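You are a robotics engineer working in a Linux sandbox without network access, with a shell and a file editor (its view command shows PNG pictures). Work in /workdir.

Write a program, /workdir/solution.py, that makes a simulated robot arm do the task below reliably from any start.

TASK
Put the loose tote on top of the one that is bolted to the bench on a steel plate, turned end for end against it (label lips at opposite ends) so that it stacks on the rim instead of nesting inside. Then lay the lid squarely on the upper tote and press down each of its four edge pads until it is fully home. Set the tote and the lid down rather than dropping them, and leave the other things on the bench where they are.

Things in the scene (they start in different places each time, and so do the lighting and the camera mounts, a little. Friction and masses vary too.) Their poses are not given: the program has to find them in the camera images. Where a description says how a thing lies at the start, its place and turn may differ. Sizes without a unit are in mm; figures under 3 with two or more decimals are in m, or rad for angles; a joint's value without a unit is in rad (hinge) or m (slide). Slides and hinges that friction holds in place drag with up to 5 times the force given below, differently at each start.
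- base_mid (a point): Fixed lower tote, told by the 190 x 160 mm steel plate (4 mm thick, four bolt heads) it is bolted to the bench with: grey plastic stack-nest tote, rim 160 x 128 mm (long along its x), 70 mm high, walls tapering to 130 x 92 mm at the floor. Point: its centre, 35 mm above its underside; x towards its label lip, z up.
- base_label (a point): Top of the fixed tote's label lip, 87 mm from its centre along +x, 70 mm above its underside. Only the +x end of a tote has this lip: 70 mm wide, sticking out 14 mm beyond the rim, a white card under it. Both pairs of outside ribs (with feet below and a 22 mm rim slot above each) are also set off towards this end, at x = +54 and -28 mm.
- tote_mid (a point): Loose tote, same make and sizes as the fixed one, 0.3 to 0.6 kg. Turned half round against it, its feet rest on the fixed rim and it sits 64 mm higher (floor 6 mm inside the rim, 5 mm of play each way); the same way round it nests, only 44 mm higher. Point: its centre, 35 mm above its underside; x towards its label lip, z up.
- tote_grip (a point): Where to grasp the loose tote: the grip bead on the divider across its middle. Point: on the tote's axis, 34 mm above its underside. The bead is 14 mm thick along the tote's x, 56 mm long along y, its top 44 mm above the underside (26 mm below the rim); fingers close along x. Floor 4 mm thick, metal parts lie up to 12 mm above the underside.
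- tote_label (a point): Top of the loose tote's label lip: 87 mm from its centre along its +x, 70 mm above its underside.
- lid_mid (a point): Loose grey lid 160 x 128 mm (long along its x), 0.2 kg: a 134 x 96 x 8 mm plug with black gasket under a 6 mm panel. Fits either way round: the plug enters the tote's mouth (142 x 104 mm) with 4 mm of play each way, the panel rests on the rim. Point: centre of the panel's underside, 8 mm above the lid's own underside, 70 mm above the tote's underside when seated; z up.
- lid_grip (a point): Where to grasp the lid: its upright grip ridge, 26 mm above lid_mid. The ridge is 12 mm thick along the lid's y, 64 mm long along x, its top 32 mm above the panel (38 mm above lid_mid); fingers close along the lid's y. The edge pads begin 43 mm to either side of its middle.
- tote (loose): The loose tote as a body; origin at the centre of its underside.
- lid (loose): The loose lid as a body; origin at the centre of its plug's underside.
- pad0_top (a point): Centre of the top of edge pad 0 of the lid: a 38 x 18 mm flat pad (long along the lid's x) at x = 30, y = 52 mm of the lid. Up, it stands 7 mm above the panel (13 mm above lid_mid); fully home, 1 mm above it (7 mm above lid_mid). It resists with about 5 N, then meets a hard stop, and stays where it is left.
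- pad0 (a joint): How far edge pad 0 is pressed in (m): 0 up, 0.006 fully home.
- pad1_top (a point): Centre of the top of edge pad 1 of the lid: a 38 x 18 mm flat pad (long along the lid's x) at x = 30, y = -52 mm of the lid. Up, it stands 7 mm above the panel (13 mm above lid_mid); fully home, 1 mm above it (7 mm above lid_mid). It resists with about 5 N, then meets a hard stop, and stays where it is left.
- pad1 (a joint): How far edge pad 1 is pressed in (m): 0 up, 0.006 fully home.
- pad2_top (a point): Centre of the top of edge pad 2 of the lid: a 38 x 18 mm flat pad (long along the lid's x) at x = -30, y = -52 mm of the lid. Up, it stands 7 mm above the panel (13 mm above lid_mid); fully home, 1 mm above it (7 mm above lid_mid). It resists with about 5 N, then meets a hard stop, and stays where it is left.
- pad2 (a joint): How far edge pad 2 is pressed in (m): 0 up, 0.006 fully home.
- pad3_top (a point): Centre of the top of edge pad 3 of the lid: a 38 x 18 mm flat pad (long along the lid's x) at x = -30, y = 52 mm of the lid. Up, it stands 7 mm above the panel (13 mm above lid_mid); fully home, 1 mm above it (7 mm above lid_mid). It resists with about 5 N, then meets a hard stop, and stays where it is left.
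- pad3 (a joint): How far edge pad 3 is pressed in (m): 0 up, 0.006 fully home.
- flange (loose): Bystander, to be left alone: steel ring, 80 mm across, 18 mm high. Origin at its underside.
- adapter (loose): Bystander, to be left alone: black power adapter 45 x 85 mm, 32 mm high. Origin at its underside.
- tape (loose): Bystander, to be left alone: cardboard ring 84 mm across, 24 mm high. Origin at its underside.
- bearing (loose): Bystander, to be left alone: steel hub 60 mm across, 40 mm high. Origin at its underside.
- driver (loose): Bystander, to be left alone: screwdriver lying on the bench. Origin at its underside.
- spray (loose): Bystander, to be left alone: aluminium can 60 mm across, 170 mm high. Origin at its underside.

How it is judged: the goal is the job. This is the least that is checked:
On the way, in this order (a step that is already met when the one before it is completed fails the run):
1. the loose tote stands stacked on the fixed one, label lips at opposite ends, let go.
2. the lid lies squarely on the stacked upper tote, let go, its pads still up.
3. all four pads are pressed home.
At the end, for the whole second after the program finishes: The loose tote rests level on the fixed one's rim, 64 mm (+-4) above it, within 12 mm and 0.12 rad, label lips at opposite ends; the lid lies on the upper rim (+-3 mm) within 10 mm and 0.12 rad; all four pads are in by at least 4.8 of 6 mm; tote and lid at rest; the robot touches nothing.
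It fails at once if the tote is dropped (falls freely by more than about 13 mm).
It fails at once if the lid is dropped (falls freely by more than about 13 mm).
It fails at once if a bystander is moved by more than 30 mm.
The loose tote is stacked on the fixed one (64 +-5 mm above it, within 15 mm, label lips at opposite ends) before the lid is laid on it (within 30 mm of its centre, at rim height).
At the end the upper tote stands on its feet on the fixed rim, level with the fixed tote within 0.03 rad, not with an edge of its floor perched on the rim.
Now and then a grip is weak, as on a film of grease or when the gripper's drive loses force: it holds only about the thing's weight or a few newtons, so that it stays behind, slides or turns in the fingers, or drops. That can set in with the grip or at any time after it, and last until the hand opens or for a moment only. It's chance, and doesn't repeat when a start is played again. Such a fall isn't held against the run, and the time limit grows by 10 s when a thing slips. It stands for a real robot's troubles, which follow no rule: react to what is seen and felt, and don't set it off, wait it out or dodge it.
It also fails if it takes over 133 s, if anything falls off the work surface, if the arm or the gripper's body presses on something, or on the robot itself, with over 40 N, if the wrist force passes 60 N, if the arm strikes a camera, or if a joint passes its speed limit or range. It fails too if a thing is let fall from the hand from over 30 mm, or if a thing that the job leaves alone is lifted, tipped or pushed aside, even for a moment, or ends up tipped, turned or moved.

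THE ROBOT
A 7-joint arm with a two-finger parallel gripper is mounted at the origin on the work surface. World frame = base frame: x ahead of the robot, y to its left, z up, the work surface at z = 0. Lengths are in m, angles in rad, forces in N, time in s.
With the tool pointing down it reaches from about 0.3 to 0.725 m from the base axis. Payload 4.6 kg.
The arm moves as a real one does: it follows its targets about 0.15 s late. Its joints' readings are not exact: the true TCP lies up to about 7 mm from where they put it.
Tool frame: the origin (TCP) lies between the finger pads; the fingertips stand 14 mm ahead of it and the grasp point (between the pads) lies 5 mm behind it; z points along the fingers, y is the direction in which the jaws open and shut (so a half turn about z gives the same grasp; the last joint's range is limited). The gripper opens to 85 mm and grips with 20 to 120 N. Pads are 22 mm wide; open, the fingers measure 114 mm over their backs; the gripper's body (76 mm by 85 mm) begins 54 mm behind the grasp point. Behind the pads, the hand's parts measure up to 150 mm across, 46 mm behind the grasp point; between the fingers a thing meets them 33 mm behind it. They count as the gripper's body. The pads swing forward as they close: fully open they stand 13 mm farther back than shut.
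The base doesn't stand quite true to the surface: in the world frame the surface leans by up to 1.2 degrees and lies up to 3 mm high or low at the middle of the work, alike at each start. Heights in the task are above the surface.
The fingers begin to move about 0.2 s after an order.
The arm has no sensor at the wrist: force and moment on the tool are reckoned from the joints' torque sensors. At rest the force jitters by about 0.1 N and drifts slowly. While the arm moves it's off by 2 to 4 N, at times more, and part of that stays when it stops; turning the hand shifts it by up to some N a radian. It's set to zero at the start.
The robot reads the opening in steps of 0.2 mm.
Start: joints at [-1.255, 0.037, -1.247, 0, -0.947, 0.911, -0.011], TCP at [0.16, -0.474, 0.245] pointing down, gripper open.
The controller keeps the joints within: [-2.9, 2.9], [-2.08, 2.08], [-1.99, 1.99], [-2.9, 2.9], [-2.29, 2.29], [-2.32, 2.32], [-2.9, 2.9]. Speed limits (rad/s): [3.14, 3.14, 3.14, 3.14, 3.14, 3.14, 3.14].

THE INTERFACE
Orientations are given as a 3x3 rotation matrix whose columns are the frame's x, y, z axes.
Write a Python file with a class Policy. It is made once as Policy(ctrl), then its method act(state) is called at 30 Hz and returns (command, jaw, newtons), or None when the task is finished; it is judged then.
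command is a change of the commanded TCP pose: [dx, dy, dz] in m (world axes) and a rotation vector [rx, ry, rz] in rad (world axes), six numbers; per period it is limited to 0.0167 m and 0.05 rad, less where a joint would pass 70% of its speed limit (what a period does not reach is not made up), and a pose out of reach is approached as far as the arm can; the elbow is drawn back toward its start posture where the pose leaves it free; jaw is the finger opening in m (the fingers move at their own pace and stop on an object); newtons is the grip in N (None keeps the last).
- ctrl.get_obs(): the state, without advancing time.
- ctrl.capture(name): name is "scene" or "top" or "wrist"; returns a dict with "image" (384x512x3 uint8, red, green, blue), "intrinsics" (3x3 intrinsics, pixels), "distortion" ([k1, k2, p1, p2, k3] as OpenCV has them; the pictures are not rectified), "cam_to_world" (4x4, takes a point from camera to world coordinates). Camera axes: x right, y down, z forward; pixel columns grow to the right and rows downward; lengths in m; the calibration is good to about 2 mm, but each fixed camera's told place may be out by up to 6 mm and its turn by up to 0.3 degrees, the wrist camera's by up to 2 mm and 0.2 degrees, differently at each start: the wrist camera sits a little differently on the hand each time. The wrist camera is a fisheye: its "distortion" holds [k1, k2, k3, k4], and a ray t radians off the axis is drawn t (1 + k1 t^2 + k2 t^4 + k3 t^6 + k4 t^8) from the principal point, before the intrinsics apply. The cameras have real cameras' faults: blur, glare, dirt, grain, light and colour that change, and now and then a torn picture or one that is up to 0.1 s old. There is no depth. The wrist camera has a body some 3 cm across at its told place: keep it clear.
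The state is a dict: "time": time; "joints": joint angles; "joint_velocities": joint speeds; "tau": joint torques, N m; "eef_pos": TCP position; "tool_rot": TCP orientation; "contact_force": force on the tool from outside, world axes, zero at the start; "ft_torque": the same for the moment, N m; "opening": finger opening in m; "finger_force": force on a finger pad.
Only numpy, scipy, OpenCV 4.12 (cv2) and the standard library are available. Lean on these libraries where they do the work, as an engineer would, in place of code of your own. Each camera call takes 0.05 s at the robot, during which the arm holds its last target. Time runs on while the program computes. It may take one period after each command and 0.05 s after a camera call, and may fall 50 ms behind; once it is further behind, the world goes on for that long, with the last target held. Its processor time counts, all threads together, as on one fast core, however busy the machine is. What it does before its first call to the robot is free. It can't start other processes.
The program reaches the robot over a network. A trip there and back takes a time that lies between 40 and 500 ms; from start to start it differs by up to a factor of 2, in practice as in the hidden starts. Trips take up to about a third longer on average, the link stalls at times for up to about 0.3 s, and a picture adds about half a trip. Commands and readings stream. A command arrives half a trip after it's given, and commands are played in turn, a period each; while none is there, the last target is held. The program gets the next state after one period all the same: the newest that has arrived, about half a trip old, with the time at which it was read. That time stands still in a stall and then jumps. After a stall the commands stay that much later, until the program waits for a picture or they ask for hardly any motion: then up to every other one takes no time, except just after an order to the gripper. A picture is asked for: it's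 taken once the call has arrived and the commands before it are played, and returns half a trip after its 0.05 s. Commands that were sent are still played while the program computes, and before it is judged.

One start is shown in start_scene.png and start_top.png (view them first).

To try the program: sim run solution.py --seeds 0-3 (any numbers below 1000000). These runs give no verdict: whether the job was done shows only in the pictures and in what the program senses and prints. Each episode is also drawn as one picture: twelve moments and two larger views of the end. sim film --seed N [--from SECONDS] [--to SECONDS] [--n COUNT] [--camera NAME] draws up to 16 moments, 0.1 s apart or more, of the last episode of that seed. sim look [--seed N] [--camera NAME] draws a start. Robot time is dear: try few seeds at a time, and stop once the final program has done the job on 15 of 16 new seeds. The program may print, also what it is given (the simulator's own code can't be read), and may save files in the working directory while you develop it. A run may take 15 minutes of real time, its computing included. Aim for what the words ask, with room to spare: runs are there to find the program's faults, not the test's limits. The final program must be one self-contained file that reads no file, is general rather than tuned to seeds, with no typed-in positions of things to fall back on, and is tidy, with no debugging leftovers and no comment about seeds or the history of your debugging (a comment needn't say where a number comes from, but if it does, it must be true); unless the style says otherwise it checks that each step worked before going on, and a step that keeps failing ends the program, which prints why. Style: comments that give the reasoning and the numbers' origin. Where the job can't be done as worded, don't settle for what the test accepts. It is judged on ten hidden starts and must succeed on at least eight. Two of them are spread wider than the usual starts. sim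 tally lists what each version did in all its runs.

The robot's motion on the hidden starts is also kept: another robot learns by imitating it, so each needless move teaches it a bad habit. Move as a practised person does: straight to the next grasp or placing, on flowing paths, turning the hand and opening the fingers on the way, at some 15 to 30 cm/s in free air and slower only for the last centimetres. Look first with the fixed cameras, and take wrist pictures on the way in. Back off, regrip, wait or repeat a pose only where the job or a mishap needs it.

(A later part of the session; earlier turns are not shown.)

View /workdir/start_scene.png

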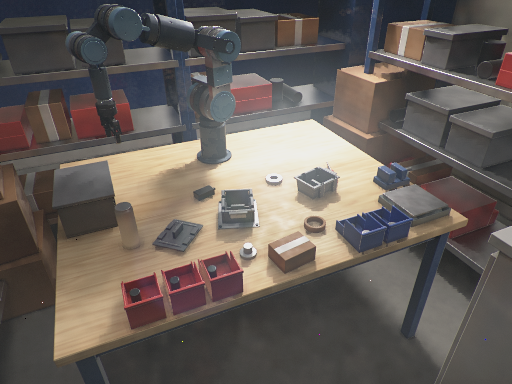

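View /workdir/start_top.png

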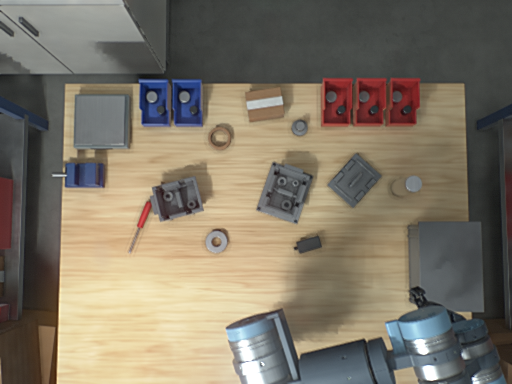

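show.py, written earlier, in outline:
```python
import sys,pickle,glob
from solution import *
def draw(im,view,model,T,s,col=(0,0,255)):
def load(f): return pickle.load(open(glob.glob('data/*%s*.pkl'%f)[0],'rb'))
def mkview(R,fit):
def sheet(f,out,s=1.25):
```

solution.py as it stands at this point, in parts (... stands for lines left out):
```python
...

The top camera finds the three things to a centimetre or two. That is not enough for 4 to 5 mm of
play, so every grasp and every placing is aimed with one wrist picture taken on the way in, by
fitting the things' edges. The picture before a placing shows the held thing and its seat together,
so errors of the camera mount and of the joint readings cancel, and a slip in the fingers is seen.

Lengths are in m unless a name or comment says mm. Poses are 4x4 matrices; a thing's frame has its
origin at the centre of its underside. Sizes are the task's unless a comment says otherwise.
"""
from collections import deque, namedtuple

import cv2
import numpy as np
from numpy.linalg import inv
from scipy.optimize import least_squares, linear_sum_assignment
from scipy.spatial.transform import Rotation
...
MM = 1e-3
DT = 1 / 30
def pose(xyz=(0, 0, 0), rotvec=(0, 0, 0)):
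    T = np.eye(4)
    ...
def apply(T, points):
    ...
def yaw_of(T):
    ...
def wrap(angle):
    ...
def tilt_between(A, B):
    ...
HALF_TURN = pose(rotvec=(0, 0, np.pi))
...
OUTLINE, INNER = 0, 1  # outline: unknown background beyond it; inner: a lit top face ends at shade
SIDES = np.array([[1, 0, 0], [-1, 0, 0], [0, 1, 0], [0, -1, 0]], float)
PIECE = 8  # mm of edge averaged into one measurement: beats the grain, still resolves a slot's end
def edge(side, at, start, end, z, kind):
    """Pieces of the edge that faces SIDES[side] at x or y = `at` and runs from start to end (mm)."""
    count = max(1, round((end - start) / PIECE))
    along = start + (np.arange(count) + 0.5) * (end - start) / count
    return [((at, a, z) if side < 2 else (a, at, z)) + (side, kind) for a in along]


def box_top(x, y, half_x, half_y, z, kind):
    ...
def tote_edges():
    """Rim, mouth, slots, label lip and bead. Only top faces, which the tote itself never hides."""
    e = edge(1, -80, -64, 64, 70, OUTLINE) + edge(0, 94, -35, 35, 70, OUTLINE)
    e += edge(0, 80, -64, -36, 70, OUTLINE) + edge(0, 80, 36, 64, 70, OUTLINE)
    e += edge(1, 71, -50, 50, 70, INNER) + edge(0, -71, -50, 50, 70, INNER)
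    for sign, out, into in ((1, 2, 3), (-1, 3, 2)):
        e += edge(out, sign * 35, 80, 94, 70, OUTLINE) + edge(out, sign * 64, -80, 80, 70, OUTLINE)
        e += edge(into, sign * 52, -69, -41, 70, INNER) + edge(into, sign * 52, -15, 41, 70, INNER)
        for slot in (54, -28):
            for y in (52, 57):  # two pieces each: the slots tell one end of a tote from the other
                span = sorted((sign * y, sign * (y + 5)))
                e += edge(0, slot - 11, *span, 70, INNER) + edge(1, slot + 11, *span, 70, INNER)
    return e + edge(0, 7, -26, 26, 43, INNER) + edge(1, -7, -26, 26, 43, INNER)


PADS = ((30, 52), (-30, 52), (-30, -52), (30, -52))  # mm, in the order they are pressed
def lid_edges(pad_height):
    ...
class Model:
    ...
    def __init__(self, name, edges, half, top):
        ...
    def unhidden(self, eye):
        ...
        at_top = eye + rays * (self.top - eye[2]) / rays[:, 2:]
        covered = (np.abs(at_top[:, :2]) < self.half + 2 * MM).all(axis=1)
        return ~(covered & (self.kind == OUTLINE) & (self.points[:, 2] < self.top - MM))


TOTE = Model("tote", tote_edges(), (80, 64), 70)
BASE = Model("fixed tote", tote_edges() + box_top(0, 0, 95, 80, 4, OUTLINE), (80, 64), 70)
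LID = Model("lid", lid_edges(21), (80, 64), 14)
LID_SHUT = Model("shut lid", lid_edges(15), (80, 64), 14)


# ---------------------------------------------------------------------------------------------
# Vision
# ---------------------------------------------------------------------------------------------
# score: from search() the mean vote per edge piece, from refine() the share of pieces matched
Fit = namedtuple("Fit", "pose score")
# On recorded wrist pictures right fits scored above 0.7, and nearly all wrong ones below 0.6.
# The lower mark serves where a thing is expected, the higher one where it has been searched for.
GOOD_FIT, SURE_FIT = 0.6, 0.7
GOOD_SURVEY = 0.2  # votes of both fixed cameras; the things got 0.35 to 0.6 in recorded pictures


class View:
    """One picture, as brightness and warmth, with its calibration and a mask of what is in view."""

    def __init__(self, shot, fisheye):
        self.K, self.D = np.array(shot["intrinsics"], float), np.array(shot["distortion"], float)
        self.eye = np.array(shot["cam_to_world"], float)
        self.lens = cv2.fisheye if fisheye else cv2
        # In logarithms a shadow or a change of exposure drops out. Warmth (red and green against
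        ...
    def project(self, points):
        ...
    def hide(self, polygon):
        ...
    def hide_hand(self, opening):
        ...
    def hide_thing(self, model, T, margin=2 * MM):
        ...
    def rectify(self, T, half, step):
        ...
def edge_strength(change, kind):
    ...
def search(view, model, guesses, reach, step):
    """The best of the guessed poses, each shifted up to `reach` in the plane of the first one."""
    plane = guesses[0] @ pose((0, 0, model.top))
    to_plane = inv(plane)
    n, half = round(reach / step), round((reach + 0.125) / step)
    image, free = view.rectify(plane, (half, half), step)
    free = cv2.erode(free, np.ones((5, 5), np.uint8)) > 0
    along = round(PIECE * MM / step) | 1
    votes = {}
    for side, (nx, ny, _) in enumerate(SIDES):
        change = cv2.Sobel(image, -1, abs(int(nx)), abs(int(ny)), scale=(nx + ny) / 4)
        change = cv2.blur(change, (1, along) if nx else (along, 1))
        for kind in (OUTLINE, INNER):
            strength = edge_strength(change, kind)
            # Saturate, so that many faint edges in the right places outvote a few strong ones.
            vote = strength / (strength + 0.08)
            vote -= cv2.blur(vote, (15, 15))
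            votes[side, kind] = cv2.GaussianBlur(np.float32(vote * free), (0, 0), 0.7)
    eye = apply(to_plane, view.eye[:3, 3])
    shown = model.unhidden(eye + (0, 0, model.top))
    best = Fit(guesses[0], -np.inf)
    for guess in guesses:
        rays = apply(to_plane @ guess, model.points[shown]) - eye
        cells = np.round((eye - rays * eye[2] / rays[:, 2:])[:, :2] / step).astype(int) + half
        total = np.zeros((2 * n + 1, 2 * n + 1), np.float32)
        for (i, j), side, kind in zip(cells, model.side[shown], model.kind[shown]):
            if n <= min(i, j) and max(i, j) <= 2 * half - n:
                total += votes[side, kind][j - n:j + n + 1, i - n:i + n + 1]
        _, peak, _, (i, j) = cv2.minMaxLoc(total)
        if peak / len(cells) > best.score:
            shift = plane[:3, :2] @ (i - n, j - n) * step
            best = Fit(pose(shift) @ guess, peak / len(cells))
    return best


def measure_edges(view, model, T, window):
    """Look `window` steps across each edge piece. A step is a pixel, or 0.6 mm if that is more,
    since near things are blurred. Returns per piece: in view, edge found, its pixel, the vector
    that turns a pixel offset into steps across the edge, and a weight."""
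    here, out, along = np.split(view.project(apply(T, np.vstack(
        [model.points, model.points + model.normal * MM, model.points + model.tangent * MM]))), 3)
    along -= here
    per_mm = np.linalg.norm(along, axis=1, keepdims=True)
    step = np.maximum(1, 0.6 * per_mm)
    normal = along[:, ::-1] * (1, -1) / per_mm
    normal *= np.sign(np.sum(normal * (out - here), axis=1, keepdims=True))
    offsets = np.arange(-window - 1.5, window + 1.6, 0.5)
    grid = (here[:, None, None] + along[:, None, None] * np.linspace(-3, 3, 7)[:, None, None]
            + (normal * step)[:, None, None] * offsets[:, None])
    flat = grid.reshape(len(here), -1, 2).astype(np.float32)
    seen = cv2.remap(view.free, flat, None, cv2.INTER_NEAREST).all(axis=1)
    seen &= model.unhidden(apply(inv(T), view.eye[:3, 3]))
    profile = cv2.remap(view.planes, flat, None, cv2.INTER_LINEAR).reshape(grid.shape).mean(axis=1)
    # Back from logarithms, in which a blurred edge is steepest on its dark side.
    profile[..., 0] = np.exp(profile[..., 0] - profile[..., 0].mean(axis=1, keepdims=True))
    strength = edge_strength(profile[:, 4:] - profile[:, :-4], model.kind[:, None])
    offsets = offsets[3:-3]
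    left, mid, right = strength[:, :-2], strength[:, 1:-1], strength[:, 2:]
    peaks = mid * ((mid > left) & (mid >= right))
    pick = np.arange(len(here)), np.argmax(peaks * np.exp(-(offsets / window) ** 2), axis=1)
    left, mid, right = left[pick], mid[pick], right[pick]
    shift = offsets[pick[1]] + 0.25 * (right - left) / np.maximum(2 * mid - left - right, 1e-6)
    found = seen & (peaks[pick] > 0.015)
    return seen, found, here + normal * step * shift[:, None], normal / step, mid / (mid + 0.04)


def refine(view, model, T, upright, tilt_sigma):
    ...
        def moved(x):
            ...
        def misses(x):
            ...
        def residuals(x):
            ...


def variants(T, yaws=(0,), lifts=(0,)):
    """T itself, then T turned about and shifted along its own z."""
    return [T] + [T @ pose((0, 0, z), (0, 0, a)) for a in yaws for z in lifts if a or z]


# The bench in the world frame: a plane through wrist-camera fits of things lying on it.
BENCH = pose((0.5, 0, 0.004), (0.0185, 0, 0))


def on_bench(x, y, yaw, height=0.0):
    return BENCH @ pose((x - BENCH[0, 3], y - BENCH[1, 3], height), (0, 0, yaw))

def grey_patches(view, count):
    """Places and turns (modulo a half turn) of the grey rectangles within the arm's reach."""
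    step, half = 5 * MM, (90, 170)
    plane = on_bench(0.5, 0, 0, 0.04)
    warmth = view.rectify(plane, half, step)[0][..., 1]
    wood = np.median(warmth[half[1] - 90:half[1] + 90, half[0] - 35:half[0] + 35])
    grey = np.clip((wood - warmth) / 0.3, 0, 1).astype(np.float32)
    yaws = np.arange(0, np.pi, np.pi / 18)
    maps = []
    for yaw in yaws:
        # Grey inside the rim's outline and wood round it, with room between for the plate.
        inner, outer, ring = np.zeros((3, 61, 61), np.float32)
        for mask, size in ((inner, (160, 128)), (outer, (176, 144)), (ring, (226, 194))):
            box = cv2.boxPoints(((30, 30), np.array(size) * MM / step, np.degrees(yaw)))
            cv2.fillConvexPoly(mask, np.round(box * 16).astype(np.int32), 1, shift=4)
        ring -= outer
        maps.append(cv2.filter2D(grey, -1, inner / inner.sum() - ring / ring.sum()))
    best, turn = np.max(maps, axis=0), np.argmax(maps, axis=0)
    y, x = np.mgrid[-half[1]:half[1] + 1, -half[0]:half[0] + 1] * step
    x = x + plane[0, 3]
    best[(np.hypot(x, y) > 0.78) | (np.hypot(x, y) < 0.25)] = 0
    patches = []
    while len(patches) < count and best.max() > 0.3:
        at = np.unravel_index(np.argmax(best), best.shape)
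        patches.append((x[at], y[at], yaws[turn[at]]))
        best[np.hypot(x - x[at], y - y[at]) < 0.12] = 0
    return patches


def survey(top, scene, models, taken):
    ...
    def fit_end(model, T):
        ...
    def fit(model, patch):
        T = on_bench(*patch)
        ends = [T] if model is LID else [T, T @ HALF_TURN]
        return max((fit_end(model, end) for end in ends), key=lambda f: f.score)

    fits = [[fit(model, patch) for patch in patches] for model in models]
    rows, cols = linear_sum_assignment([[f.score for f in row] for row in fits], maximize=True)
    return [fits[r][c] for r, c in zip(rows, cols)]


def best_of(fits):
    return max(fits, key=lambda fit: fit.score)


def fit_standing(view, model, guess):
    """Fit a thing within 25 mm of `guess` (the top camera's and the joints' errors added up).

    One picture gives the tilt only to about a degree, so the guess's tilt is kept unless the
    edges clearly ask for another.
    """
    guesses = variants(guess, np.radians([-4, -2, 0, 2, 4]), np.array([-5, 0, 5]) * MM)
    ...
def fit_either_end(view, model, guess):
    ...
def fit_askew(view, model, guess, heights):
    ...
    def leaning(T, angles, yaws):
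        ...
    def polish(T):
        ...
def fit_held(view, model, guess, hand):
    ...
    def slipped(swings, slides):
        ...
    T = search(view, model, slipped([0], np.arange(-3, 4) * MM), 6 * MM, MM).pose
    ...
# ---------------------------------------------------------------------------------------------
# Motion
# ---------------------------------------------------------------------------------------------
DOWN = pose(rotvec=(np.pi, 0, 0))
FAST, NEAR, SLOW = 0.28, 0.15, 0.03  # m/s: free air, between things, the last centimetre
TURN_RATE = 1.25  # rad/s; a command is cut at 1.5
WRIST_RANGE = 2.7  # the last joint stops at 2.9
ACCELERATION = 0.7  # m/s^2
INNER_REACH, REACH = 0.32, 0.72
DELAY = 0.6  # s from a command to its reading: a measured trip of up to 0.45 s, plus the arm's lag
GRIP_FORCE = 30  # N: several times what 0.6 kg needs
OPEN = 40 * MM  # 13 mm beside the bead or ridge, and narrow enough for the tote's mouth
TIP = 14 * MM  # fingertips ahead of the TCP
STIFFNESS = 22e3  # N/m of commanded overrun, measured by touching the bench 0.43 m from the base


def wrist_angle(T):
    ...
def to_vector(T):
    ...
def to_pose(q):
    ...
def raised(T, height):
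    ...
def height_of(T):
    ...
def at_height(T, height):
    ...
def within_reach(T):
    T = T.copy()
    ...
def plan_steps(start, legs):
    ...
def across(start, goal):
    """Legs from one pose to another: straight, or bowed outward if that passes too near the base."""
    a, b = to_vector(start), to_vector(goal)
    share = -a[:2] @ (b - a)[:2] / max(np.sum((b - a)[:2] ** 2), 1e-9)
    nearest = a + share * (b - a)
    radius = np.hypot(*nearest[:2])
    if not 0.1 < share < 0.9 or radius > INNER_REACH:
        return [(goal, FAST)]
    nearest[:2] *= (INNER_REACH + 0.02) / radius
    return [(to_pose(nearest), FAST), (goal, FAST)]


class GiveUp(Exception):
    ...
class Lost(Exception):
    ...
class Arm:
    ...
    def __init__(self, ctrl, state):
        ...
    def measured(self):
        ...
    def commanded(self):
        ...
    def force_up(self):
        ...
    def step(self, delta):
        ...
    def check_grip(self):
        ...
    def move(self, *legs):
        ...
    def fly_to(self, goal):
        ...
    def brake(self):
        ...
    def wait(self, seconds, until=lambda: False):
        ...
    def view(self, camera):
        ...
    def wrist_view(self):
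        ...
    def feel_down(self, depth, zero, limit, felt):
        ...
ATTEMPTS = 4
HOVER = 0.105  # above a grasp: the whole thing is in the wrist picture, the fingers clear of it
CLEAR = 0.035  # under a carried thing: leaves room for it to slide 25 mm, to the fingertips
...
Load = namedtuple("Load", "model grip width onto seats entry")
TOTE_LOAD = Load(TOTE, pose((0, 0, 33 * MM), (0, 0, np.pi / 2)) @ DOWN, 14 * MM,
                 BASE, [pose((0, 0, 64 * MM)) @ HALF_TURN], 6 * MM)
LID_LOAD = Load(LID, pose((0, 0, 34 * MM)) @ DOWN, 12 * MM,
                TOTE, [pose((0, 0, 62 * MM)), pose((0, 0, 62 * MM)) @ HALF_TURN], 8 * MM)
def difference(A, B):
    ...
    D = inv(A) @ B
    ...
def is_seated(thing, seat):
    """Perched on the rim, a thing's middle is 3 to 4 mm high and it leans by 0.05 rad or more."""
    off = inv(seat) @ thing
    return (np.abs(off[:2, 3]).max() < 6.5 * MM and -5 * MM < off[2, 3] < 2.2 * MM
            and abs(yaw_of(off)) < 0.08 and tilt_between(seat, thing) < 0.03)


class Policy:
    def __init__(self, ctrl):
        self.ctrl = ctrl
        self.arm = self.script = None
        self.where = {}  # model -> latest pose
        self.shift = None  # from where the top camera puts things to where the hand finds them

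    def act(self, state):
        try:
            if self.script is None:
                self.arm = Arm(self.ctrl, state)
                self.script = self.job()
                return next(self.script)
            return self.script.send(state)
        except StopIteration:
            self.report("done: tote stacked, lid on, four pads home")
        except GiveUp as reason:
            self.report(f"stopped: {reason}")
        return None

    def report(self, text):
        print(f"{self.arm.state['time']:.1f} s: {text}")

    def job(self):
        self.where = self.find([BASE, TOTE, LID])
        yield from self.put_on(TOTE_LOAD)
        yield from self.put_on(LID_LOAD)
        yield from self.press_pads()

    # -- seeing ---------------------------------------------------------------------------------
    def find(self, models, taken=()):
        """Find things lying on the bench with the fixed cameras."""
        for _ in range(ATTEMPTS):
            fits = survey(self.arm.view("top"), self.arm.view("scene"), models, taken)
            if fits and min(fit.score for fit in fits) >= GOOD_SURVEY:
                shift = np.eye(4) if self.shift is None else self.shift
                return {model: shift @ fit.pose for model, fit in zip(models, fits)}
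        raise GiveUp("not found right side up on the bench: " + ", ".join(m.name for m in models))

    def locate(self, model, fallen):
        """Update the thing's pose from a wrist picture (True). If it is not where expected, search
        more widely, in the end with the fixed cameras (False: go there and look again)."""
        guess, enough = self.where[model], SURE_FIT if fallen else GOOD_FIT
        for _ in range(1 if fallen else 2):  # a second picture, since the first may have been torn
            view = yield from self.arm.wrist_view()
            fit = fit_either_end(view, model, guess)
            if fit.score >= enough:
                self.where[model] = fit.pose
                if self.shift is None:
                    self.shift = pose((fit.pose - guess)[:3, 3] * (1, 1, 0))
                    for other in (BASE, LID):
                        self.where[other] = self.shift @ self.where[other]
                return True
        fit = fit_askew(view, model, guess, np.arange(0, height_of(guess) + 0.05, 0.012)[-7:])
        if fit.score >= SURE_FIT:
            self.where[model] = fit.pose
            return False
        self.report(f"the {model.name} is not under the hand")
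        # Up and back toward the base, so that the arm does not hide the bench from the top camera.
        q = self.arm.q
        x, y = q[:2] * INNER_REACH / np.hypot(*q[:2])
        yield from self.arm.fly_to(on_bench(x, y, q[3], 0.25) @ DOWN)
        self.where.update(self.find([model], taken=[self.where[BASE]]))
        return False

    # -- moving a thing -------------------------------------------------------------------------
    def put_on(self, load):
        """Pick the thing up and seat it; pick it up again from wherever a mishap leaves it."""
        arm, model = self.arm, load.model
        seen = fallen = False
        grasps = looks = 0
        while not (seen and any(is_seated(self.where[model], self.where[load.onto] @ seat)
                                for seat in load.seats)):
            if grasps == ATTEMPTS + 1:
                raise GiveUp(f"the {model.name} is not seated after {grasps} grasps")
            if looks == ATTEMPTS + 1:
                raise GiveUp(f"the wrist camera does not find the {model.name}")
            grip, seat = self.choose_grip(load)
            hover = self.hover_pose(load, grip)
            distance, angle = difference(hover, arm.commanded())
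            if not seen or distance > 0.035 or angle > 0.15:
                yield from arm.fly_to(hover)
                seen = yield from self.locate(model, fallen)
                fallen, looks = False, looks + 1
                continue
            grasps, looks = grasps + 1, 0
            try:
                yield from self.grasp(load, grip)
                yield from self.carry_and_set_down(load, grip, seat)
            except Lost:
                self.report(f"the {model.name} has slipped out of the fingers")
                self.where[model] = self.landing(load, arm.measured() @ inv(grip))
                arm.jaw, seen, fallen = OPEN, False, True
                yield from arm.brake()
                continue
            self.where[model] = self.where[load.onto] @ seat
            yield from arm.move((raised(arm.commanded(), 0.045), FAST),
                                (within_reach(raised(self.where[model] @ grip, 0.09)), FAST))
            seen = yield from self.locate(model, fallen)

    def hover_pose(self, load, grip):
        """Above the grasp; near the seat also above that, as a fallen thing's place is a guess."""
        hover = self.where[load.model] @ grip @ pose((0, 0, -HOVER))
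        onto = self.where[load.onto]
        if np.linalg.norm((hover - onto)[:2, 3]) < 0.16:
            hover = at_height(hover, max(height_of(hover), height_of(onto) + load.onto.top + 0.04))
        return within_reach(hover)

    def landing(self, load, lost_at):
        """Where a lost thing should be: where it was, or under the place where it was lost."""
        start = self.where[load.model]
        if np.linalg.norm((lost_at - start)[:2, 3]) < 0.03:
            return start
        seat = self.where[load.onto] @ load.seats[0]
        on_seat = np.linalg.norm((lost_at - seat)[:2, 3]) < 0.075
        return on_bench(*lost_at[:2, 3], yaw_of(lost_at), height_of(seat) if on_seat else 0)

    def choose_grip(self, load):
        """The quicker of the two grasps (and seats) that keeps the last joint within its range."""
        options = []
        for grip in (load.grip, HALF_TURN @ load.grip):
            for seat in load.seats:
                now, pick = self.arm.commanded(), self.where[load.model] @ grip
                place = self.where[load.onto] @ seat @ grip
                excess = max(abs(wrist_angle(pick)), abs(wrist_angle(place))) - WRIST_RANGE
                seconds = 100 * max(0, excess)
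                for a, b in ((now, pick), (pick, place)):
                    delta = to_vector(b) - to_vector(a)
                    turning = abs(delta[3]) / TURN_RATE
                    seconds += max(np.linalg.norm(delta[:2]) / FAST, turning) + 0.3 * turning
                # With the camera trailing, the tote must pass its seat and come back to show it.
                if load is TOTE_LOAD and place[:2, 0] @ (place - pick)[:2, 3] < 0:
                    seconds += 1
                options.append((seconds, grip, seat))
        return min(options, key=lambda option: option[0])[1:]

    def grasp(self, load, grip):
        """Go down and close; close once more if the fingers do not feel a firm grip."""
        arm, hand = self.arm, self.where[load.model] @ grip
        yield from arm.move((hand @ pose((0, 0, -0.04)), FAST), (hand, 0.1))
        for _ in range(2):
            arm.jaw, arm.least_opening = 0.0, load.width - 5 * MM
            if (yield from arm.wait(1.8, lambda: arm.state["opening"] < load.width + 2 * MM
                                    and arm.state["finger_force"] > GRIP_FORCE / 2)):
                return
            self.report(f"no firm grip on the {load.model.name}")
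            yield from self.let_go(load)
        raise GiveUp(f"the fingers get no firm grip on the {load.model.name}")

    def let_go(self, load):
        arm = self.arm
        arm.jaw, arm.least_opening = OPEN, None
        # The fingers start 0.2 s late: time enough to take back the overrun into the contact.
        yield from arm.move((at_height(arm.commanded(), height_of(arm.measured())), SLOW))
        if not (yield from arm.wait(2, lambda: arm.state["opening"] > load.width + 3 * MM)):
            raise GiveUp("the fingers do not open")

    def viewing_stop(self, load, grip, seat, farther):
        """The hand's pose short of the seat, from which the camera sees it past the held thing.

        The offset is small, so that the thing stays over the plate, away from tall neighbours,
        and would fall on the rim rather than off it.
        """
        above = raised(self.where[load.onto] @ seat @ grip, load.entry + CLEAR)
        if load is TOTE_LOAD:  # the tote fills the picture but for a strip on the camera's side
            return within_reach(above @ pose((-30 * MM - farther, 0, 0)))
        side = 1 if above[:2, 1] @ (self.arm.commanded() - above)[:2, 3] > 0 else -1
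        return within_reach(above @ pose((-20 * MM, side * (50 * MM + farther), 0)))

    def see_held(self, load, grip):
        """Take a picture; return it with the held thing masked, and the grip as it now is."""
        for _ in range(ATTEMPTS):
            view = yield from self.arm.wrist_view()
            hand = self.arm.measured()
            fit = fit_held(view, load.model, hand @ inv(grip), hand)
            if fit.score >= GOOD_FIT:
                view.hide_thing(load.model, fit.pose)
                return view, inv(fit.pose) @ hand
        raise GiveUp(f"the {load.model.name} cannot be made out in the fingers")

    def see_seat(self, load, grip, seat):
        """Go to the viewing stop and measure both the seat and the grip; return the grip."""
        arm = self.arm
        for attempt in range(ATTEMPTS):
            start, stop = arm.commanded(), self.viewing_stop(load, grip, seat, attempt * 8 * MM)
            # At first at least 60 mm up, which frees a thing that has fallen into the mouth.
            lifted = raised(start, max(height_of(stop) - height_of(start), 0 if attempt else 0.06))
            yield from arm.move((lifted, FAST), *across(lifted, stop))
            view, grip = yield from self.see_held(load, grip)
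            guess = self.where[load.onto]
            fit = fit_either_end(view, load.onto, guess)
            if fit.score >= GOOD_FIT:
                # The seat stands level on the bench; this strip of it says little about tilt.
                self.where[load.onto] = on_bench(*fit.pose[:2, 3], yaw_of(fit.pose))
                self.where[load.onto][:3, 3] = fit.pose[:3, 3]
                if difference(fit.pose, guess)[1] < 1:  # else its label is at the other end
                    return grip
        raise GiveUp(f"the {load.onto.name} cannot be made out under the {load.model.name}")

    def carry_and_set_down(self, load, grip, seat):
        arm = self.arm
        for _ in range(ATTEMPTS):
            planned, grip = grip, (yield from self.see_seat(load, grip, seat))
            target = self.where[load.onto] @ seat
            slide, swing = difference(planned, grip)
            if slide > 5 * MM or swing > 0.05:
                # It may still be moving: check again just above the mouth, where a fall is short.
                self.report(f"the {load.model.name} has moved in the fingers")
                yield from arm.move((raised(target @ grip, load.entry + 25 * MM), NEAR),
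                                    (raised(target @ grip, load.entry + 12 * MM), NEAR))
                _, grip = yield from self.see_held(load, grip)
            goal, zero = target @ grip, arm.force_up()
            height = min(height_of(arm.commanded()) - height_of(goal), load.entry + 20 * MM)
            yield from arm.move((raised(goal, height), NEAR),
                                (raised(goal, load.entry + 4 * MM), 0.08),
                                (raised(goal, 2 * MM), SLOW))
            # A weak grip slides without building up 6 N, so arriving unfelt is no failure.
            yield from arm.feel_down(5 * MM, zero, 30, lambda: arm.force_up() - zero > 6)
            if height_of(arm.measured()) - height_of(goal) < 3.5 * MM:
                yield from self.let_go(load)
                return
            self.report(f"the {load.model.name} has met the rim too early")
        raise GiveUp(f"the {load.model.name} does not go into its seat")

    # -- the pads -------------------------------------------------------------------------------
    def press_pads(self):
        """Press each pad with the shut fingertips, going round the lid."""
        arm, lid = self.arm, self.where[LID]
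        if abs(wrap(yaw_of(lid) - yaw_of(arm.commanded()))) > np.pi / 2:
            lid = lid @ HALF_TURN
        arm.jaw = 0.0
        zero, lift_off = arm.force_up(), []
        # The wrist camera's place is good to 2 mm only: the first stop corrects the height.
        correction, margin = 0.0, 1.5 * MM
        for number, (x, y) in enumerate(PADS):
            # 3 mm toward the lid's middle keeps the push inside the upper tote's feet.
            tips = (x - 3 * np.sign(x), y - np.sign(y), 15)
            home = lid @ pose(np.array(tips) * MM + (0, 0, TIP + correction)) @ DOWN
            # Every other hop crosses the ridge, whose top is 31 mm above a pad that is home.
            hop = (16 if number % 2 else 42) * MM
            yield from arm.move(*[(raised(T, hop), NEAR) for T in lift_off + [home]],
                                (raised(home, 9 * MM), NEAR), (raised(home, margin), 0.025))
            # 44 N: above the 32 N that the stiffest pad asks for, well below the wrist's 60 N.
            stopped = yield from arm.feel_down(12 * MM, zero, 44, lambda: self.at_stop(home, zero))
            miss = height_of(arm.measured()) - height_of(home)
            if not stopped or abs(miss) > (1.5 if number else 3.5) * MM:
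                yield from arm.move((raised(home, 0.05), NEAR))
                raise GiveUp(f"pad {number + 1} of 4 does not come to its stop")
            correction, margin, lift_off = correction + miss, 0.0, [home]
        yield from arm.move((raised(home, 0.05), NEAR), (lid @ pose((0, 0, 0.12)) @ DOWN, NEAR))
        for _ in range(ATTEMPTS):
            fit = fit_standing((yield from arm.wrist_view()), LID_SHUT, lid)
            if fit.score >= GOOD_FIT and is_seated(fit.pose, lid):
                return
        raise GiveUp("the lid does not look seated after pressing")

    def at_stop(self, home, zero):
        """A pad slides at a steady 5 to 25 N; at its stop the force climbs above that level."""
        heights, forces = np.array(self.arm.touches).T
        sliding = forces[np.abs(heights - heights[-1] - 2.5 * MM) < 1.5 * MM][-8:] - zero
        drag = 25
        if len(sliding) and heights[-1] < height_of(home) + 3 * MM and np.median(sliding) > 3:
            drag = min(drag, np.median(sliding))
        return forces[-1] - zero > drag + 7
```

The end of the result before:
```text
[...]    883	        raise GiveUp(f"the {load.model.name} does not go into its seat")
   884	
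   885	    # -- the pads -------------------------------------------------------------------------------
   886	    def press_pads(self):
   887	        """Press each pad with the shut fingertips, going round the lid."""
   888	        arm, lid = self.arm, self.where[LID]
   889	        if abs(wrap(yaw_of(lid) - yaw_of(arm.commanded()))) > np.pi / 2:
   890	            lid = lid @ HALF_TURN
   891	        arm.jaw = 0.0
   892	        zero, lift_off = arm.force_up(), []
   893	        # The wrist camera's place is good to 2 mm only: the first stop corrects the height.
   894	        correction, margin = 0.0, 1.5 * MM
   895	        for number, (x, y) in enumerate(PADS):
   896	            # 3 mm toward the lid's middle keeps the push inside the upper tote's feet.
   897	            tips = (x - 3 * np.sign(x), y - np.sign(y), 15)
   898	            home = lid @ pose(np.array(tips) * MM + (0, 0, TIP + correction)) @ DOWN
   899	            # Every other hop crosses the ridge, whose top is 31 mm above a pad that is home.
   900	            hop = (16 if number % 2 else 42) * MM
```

```bash
cd /workdir; python3 - <<'E'
def rep(s,a,b):
    assert s.count(a)==1,(a,s.count(a)); return s.replace(a,b)
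s=open('solution.py').read()
s=rep(s,'''"""Pieces of the edge that faces SIDES[side] at x or y = `at` and runs from start to end (mm)."""''','''"""Pieces of the edge facing SIDES[side] at x or y = `at`, from start to end (all in mm)."""''')
s=rep(s,'''straight, or bowed outward if that passes too near the base."""''','''straight, or bowed outward if too near the robot's base."""''')
s=rep(s,'''origin at the centre of its underside. Sizes are the task's unless a comment says otherwise.''','''origin at the centre of its underside. Sizes of things and of the hand come from the task
description; numbers marked as measured come from pictures and readings recorded on this robot;
the remaining thresholds and clearances are choices.''')
s=rep(s,'''LID = Model("lid", lid_edges(21), (80, 64), 14)
''','''LID = Model("lid", lid_edges(21), (80, 64), 14)  # plug 8 + panel 6; pads 7 above that, or 1
''')
s=rep(s,'''    return e + edge(0, 7, -26''','''    # The bead's top is at 44; its edges are rounded, so they show a little lower.
    return e + edge(0, 7, -26''')
s=rep(s,"# The bench in the world frame: a plane through wrist-camera fits of things lying on it.","# The bench leans alike at each start. Measured: a plane through wrist-camera fits of things on it\n# (1.06 degrees, 0.9 mm rms). Heights are only first guesses; each is measured again before use.")
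s=rep(s,'''round((reach + 0.125) / step)
''','''round((reach + 0.125) / step)  # 0.125: the plate's half diagonal
''')
s=rep(s,'''            vote -= cv2.blur(vote, (15, 15))
''','''            vote -= cv2.blur(vote, (15, 15))  # grain and clutter then count for nothing on average
''')
s=rep(s,'''    left, mid, right = left[pick], mid[pick], right[pick]
''','''    left, mid, right = left[pick], mid[pick], right[pick]  # a parabola places the peak finely
''')
s=rep(s,'''    best[(np.hypot(x, y) > 0.78)''','''    # The arm reaches 0.3 to 0.725; 5 cm more are allowed. Farther out stand bins and boxes.
    best[(np.hypot(x, y) > 0.78)''')
s=rep(s,'''        return max((fit_end(model, end) for end in ends), key=lambda f: f.score)''','''        return best_of(fit_end(model, end) for end in ends)''')
s=rep(s,'''def best_of(fits):
    return max(fits, key=lambda fit: fit.score)


''','')
s=rep(s,'''class View:
''','''def best_of(fits):
    return max(fits, key=lambda fit: fit.score)


class View:
''')
s=rep(s,"INNER_REACH, REACH = 0.32, 0.72\n","INNER_REACH, REACH = 0.32, 0.72  # just inside the arm's 0.3 to 0.725\n")
s=rep(s,"ACCELERATION = 0.7  # m/s^2","ACCELERATION = 0.7  # m/s^2: adds only 7% to a carried thing's weight")
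s=rep(s,'''            if (yield from arm.wait(1.8, lambda: arm.state["opening"] < load.width + 2 * MM
                                    and arm.state["finger_force"] > GRIP_FORCE / 2)):
                return
''','''            shut = yield from arm.wait(1.8, lambda: arm.state["opening"] < load.width + 2 * MM)
            firm = yield from arm.wait(0.4, lambda: arm.state["finger_force"] > GRIP_FORCE / 2)
            if shut and firm:
                return
''')
s=rep(s,'''        for _ in range(2):
            arm.jaw, arm.least''','''        for _ in range(ATTEMPTS):
            arm.jaw, arm.least''').replace("close once more if the fingers","open and close again if the fingers")
s=rep(s,'''    def carry_and_set_down(self, load, grip, seat):
''','''    def carry_and_set_down(self, load, grip, seat):
        """Carry, aim, and lower into the mouth; let go only when the thing is down on its seat."""
''')
s=rep(s,'''            # A weak grip slides without building up 6 N, so arriving unfelt is no failure.
''','''            # Vision puts the seat within about 1 mm (measured), so only the last 2 mm are felt.
            # 6 N is above the reading's error in motion. A weak grip slides without building up
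            # that much, so the height decides: stopped by the rim, the thing is 6 to 8 mm high.
''')
s=rep(s,'''            self.where[model] = self.where[load.onto] @ seat
''','''            # Straight up out of the grasp, to where the camera shows whether the thing is seated.
            self.where[model] = self.where[load.onto] @ seat
''')
a=s.index("    def press_pads");b=s.index("    def at_stop")
s=s[:a]+'''    def press_pads(self):
        """Press each pad with the shut fingertips, going round the lid."""
        arm, lid = self.arm, self.where[LID]
        if abs(wrap(yaw_of(lid) - yaw_of(arm.commanded()))) > np.pi / 2:
            lid = lid @ HALF_TURN  # the lid is the same either way round: spare the hand a turn
        arm.jaw = 0.0
        zero, previous, correction = arm.force_up(), [], 0.0
        for number, (x, y) in enumerate(PADS):
            # A little toward the lid's middle keeps the push over the upper tote's feet.
            tips = np.array([x - 3 * np.sign(x), y - np.sign(y), 15]) * MM
            home = lid @ pose(tips + (0, 0, TIP + correction)) @ DOWN
            # Every other hop crosses the ridge, whose top is 31 mm above a pad that is home.
            hop = (16 if number % 2 else 42) * MM
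            way = [(raised(T, hop), NEAR) for T in previous + [home]]
            correction += yield from self.press(way, home, zero, first=number == 0)
            previous = [home]
        yield from arm.move((raised(home, 0.05), NEAR), (lid @ pose((0, 0, 0.12)) @ DOWN, NEAR))
        for _ in range(ATTEMPTS):
            fit = fit_standing((yield from arm.wrist_view()), LID_SHUT, lid)
            if fit.score >= GOOD_FIT and is_seated(fit.pose, lid):
                return
        raise GiveUp("the lid does not look seated after pressing")

    def press(self, way, home, zero, first):
        """Push one pad to its stop; return how far above `home` the stop was met.

        The wrist camera's place is good to 2 mm only, so the first pad is approached with a
        margin. Its stop then gives the height of the others (to 0.4 mm, measured).
        """
        arm = self.arm
        margin, tolerance = (1.5 * MM, 3.5 * MM) if first else (0, 1.5 * MM)
        for _ in range(2):
            yield from arm.move(*way, (raised(home, 9 * MM), NEAR), (raised(home, margin), SLOW))
            # 44 N: above the 32 N that the stiffest pad asks for, well below the wrist's 60 N.
            stopped = yield from arm.feel_down(12 * MM, zero, 44, lambda: self.at_stop(home, zero))
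            miss = height_of(arm.measured()) - height_of(home)
            if stopped and abs(miss) < tolerance:
                return miss
            way = [(raised(home, 16 * MM), NEAR)]
        yield from arm.move((raised(home, 0.05), NEAR))
        raise GiveUp(f"a pad does not come to its stop ({miss / MM:+.1f} mm from home)")

'''+s[b:]
s=rep(s,'''        sliding = forces[np.abs''','''        # The last readings from 1 to 4 mm higher up; without any, assume the stiffest pad.
        sliding = forces[np.abs''')
open('solution.py','w').write(s)
E
awk 'length>100' solution.py; sed -n '/^ATTEMPTS/,/^class Policy/p' solution.py; cat solution.py devtail.py > dev.py
cat > t9.py <<'E'
from show import *
for f in sys.argv[1:]:
    L=load(f)['log'];F=np.array([np.linalg.norm(l[0]['contact_force']) for l in L]);ff=np.array([l[0]['finger_force'] for l in L]);op=np.array([l[0]['opening'] for l in L]);z=np.array([l[0]['eef_pos'][2] for l in L])*1e3
    on=(ff>.5)&(op<.003);e=np.flatnonzero(np.diff(on.astype(int)));o=[]
    for a,b in zip(e[::2],e[1::2]):o.append('trav %.1f-%.1f drag %.0f pk %.0f'%(z[a+1]-z[a:b].min(),z[a]-z[a:b].min(),2*ff[a+3],2*ff[a:b].max()))
    print(f,'max %.0f at %.1f'%(F.max(),L[F.argmax()][0]['time']),o)
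E
python3 t9.py 7383 7382 7385 7384 8837 8850 16681
for s in 101 116 122; do sim run dev.py --seeds $s-$s & done; wait
```

```text
ATTEMPTS = 4
HOVER = 0.105  # above a grasp: the whole thing is in the wrist picture, the fingers clear of it
CLEAR = 0.035  # under a carried thing: leaves room for it to slide 25 mm, to the fingertips

# grip: the hand's pose in the thing's frame. Both put the fingertips 6 mm or more above what is
# under them (the parts in the tote, the lid's panel). width: between the fingers. onto: what it
# goes on; seats: its poses in that thing's frame; entry: how deep it goes into the mouth.
Load = namedtuple("Load", "model grip width onto seats entry")
TOTE_LOAD = Load(TOTE, pose((0, 0, 33 * MM), (0, 0, np.pi / 2)) @ DOWN, 14 * MM,
                 BASE, [pose((0, 0, 64 * MM)) @ HALF_TURN], 6 * MM)
LID_LOAD = Load(LID, pose((0, 0, 34 * MM)) @ DOWN, 12 * MM,
                TOTE, [pose((0, 0, 62 * MM)), pose((0, 0, 62 * MM)) @ HALF_TURN], 8 * MM)


def difference(A, B):
    """Distance and angle between two poses."""
    D = inv(A) @ B
    return np.linalg.norm(D[:3, 3]), Rotation.from_matrix(D[:3, :3]).magnitude()


def is_seated(thing, seat):
    """Perched on the rim, a thing's middle is 3 to 4 mm high and it leans by 0.05 rad or more."""
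    off = inv(seat) @ thing
    return (np.abs(off[:2, 3]).max() < 6.5 * MM and -5 * MM < off[2, 3] < 2.2 * MM
            and abs(yaw_of(off)) < 0.08 and tilt_between(seat, thing) < 0.03)


class Policy:
7383 max 35 at 35.8 ['trav 5.9-6.7 drag 10 pk 25', 'trav 5.8-6.5 drag 12 pk 31', 'trav 6.0-8.2 drag 12 pk 34', 'trav 5.8-6.5 drag 11 pk 28']
7382 max 33 at 6.0 ['trav 5.9-7.2 drag 8 pk 27', 'trav 6.0-6.8 drag 12 pk 27', 'trav 6.3-7.2 drag 12 pk 27', 'trav 5.7-6.3 drag 12 pk 28']
7385 max 33 at 34.3 ['trav 6.1-7.2 drag 7 pk 22', 'trav 5.8-6.4 drag 6 pk 32', 'trav 6.2-7.1 drag 6 pk 33', 'trav 5.8-6.5 drag 12 pk 29']
7384 max 28 at 43.0 ['trav 6.0-6.9 drag 6 pk 22', 'trav 5.9-6.8 drag 7 pk 25', 'trav 5.1-6.6 drag 6 pk 22', 'trav 5.6-6.6 drag 10 pk 27']
8837 max 35 at 39.8 ['trav 6.1-6.8 drag 12 pk 26', 'trav 6.3-7.6 drag 12 pk 29', 'trav 5.8-6.6 drag 12 pk 30', 'trav 5.8-6.5 drag 12 pk 26']
8850 max 37 at 45.9 ['trav 6.1-7.0 drag 12 pk 28', 'trav 6.1-7.1 drag 12 pk 34', 'trav 6.1-6.7 drag 12 pk 35', 'trav 6.2-7.0 drag 12 pk 31']
16681 max 42 at 47.6 ['trav 5.7-6.4 drag 12 pk 31', 'trav 5.8-6.5 drag 12 pk 39', 'trav 6.1-6.9 drag 12 pk 33', 'trav 6.1-7.3 drag 9 pk 30']
seed 101: ran (44.14 s, 0.65 s of it while the program computed)
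  peaks (forces smoothed over 0.04 s; joint_speed as a share of its limit): {'wrist_N': 31.57, 'joint_speed': 0.4}
  printed:
    file r19172_20633
    42.6 s: done: tote stacked, lid on, four pads home
    [stan tote 0.87 h1.2 d[-1.8  6.8  1.2]] [held tote 0.98 h104.7 d[-0.1 -0.6 -0.4]] [stan fixed tote 0.94 h1.0 d[ 4.1 -5.3  1.1]] <14.2s feel True -1.8 F7> [stan tote 0.91 h64.6 d[ 0.3  1.5 -0.4]] [stan lid 0.96 h-1.1 d[ 2.1 -1.5 -0.9]] [held lid 0.88 h170.6 d[-0.2  0.6  0.8]] [stan tote 0.94 h65.2 d[-1.2  0.1  0.6]] <27.3s feel True -2.2 F6> [stan lid 0.92 h125.8 d[ 0.6 -0.9 -1.4]] <32.8s feel True -2.6 F15> <34.7s feel True 0.3 F21> <38.2s feel True -0.3 F21> <40.7s feel True -0.4 F22> [stan shut lid 0.86 h126.3 d[-1.8  1.1  0.6]]
seed 116: ran (42.93 s, 0.66 s of it while the program computed)
  peaks (forces smoothed over 0.04 s; joint_speed as a share of its limit): {'wrist_N': 29.35, 'joint_speed': 0.4}
  printed:
    file r19172_20637
    41.4 s: stopped: the lid does not look seated after pressing
    [stan tote 0.87 h0.6 d[-1.2  9.   0.6]] [held tote 0.96 h105.5 d[-1.2  0.1  0.3]] [stan fixed tote 0.98 h-0.3 d[ -0.1 -10.8  -0.3]] <14.1s feel True -2.1 F6> [stan tote 0.72 h62.8 d[ 0.2  0.1 -0.9]] [stan lid 0.90 h-3.2 d[-2.3  4.1 -3.1]] [held lid 0.86 h169.2 d[-0.3 -1.4  1.3]] [stan tote 0.98 h63.7 d[-0.8 -2.8  0.9]] <25.8s feel True -3.0 F7> [stan lid 0.88 h123.0 d[ 0.1  0.9 -2.7]] <30.2s feel True -0.6 F14> <31.8s feel True 0.9 F14> <35.0s feel True -0.8 F21> <37.3s feel True 0.3 F22> [stan shut lid 0.79 h125.5 d[ 0.8 -1.3  2.4]] [stan shut lid 0.82 h125.7 d[ 0.8 -1.4  2.6]] [stan shut lid 0.74 h125.7 d[ 0.8 -1.4  2.7]] [stan shut lid 0.79 h125.5 d[ 0.8 -1.4  2.5]]
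seed 101 drawn, picture: /workdir/pics/film_21_101.png
1 run
seed 116 drawn, picture: /workdir/pics/film_22_116.png
1 run
seed 122: ran (49.84 s, 0.7 s of it while the program computed)
  peaks (forces smoothed over 0.04 s; joint_speed as a share of its limit): {'wrist_N': 31.86, 'joint_speed': 0.44}
  printed:
    file r19173_20640
    7.0 s: the tote has slipped out of the fingers
    11.1 s: the tote has slipped out of the fingers
    48.3 s: done: tote stacked, lid on, four pads home
    [stan tote 0.83 h-0.4 d[13.   4.8 -0.4]] [stan tote 0.84 h-0.6 d[-1.8  0.2 -0.2]] [stan tote 0.84 h-0.5 d[-0.6  0.1  0.1]] [held tote 0.91 h104.8 d[-0.3 -0.7 -0.4]] [stan fixed tote 1.00 h-0.8 d[ 1.7 -2.1 -0.7]] <20.5s feel True -1.4 F7> [stan tote 0.95 h62.8 d[-0.2  1.  -0.4]] [stan lid 1.00 h-1.7 d[-0.9  3.6 -1.6]] [held lid 0.92 h168.5 d[-0.3  0.2  0.4]] [stan tote 0.90 h63.6 d[ 1.  -0.4  0.8]] <34.6s feel True -2.7 F7> [stan lid 0.91 h123.7 d[ 0.3 -0.7 -1.9]] <39.2s feel True -0.3 F20> <41.6s feel True -0.5 F22> <44.2s feel True -0.1 F18> <46.4s feel True 0.4 F21> [stan shut lid 0.83 h123.3 d[ 1.9 -0.6 -0.5]]
seed 122 drawn, picture: /workdir/pics/film_23_122.png
1 run
```

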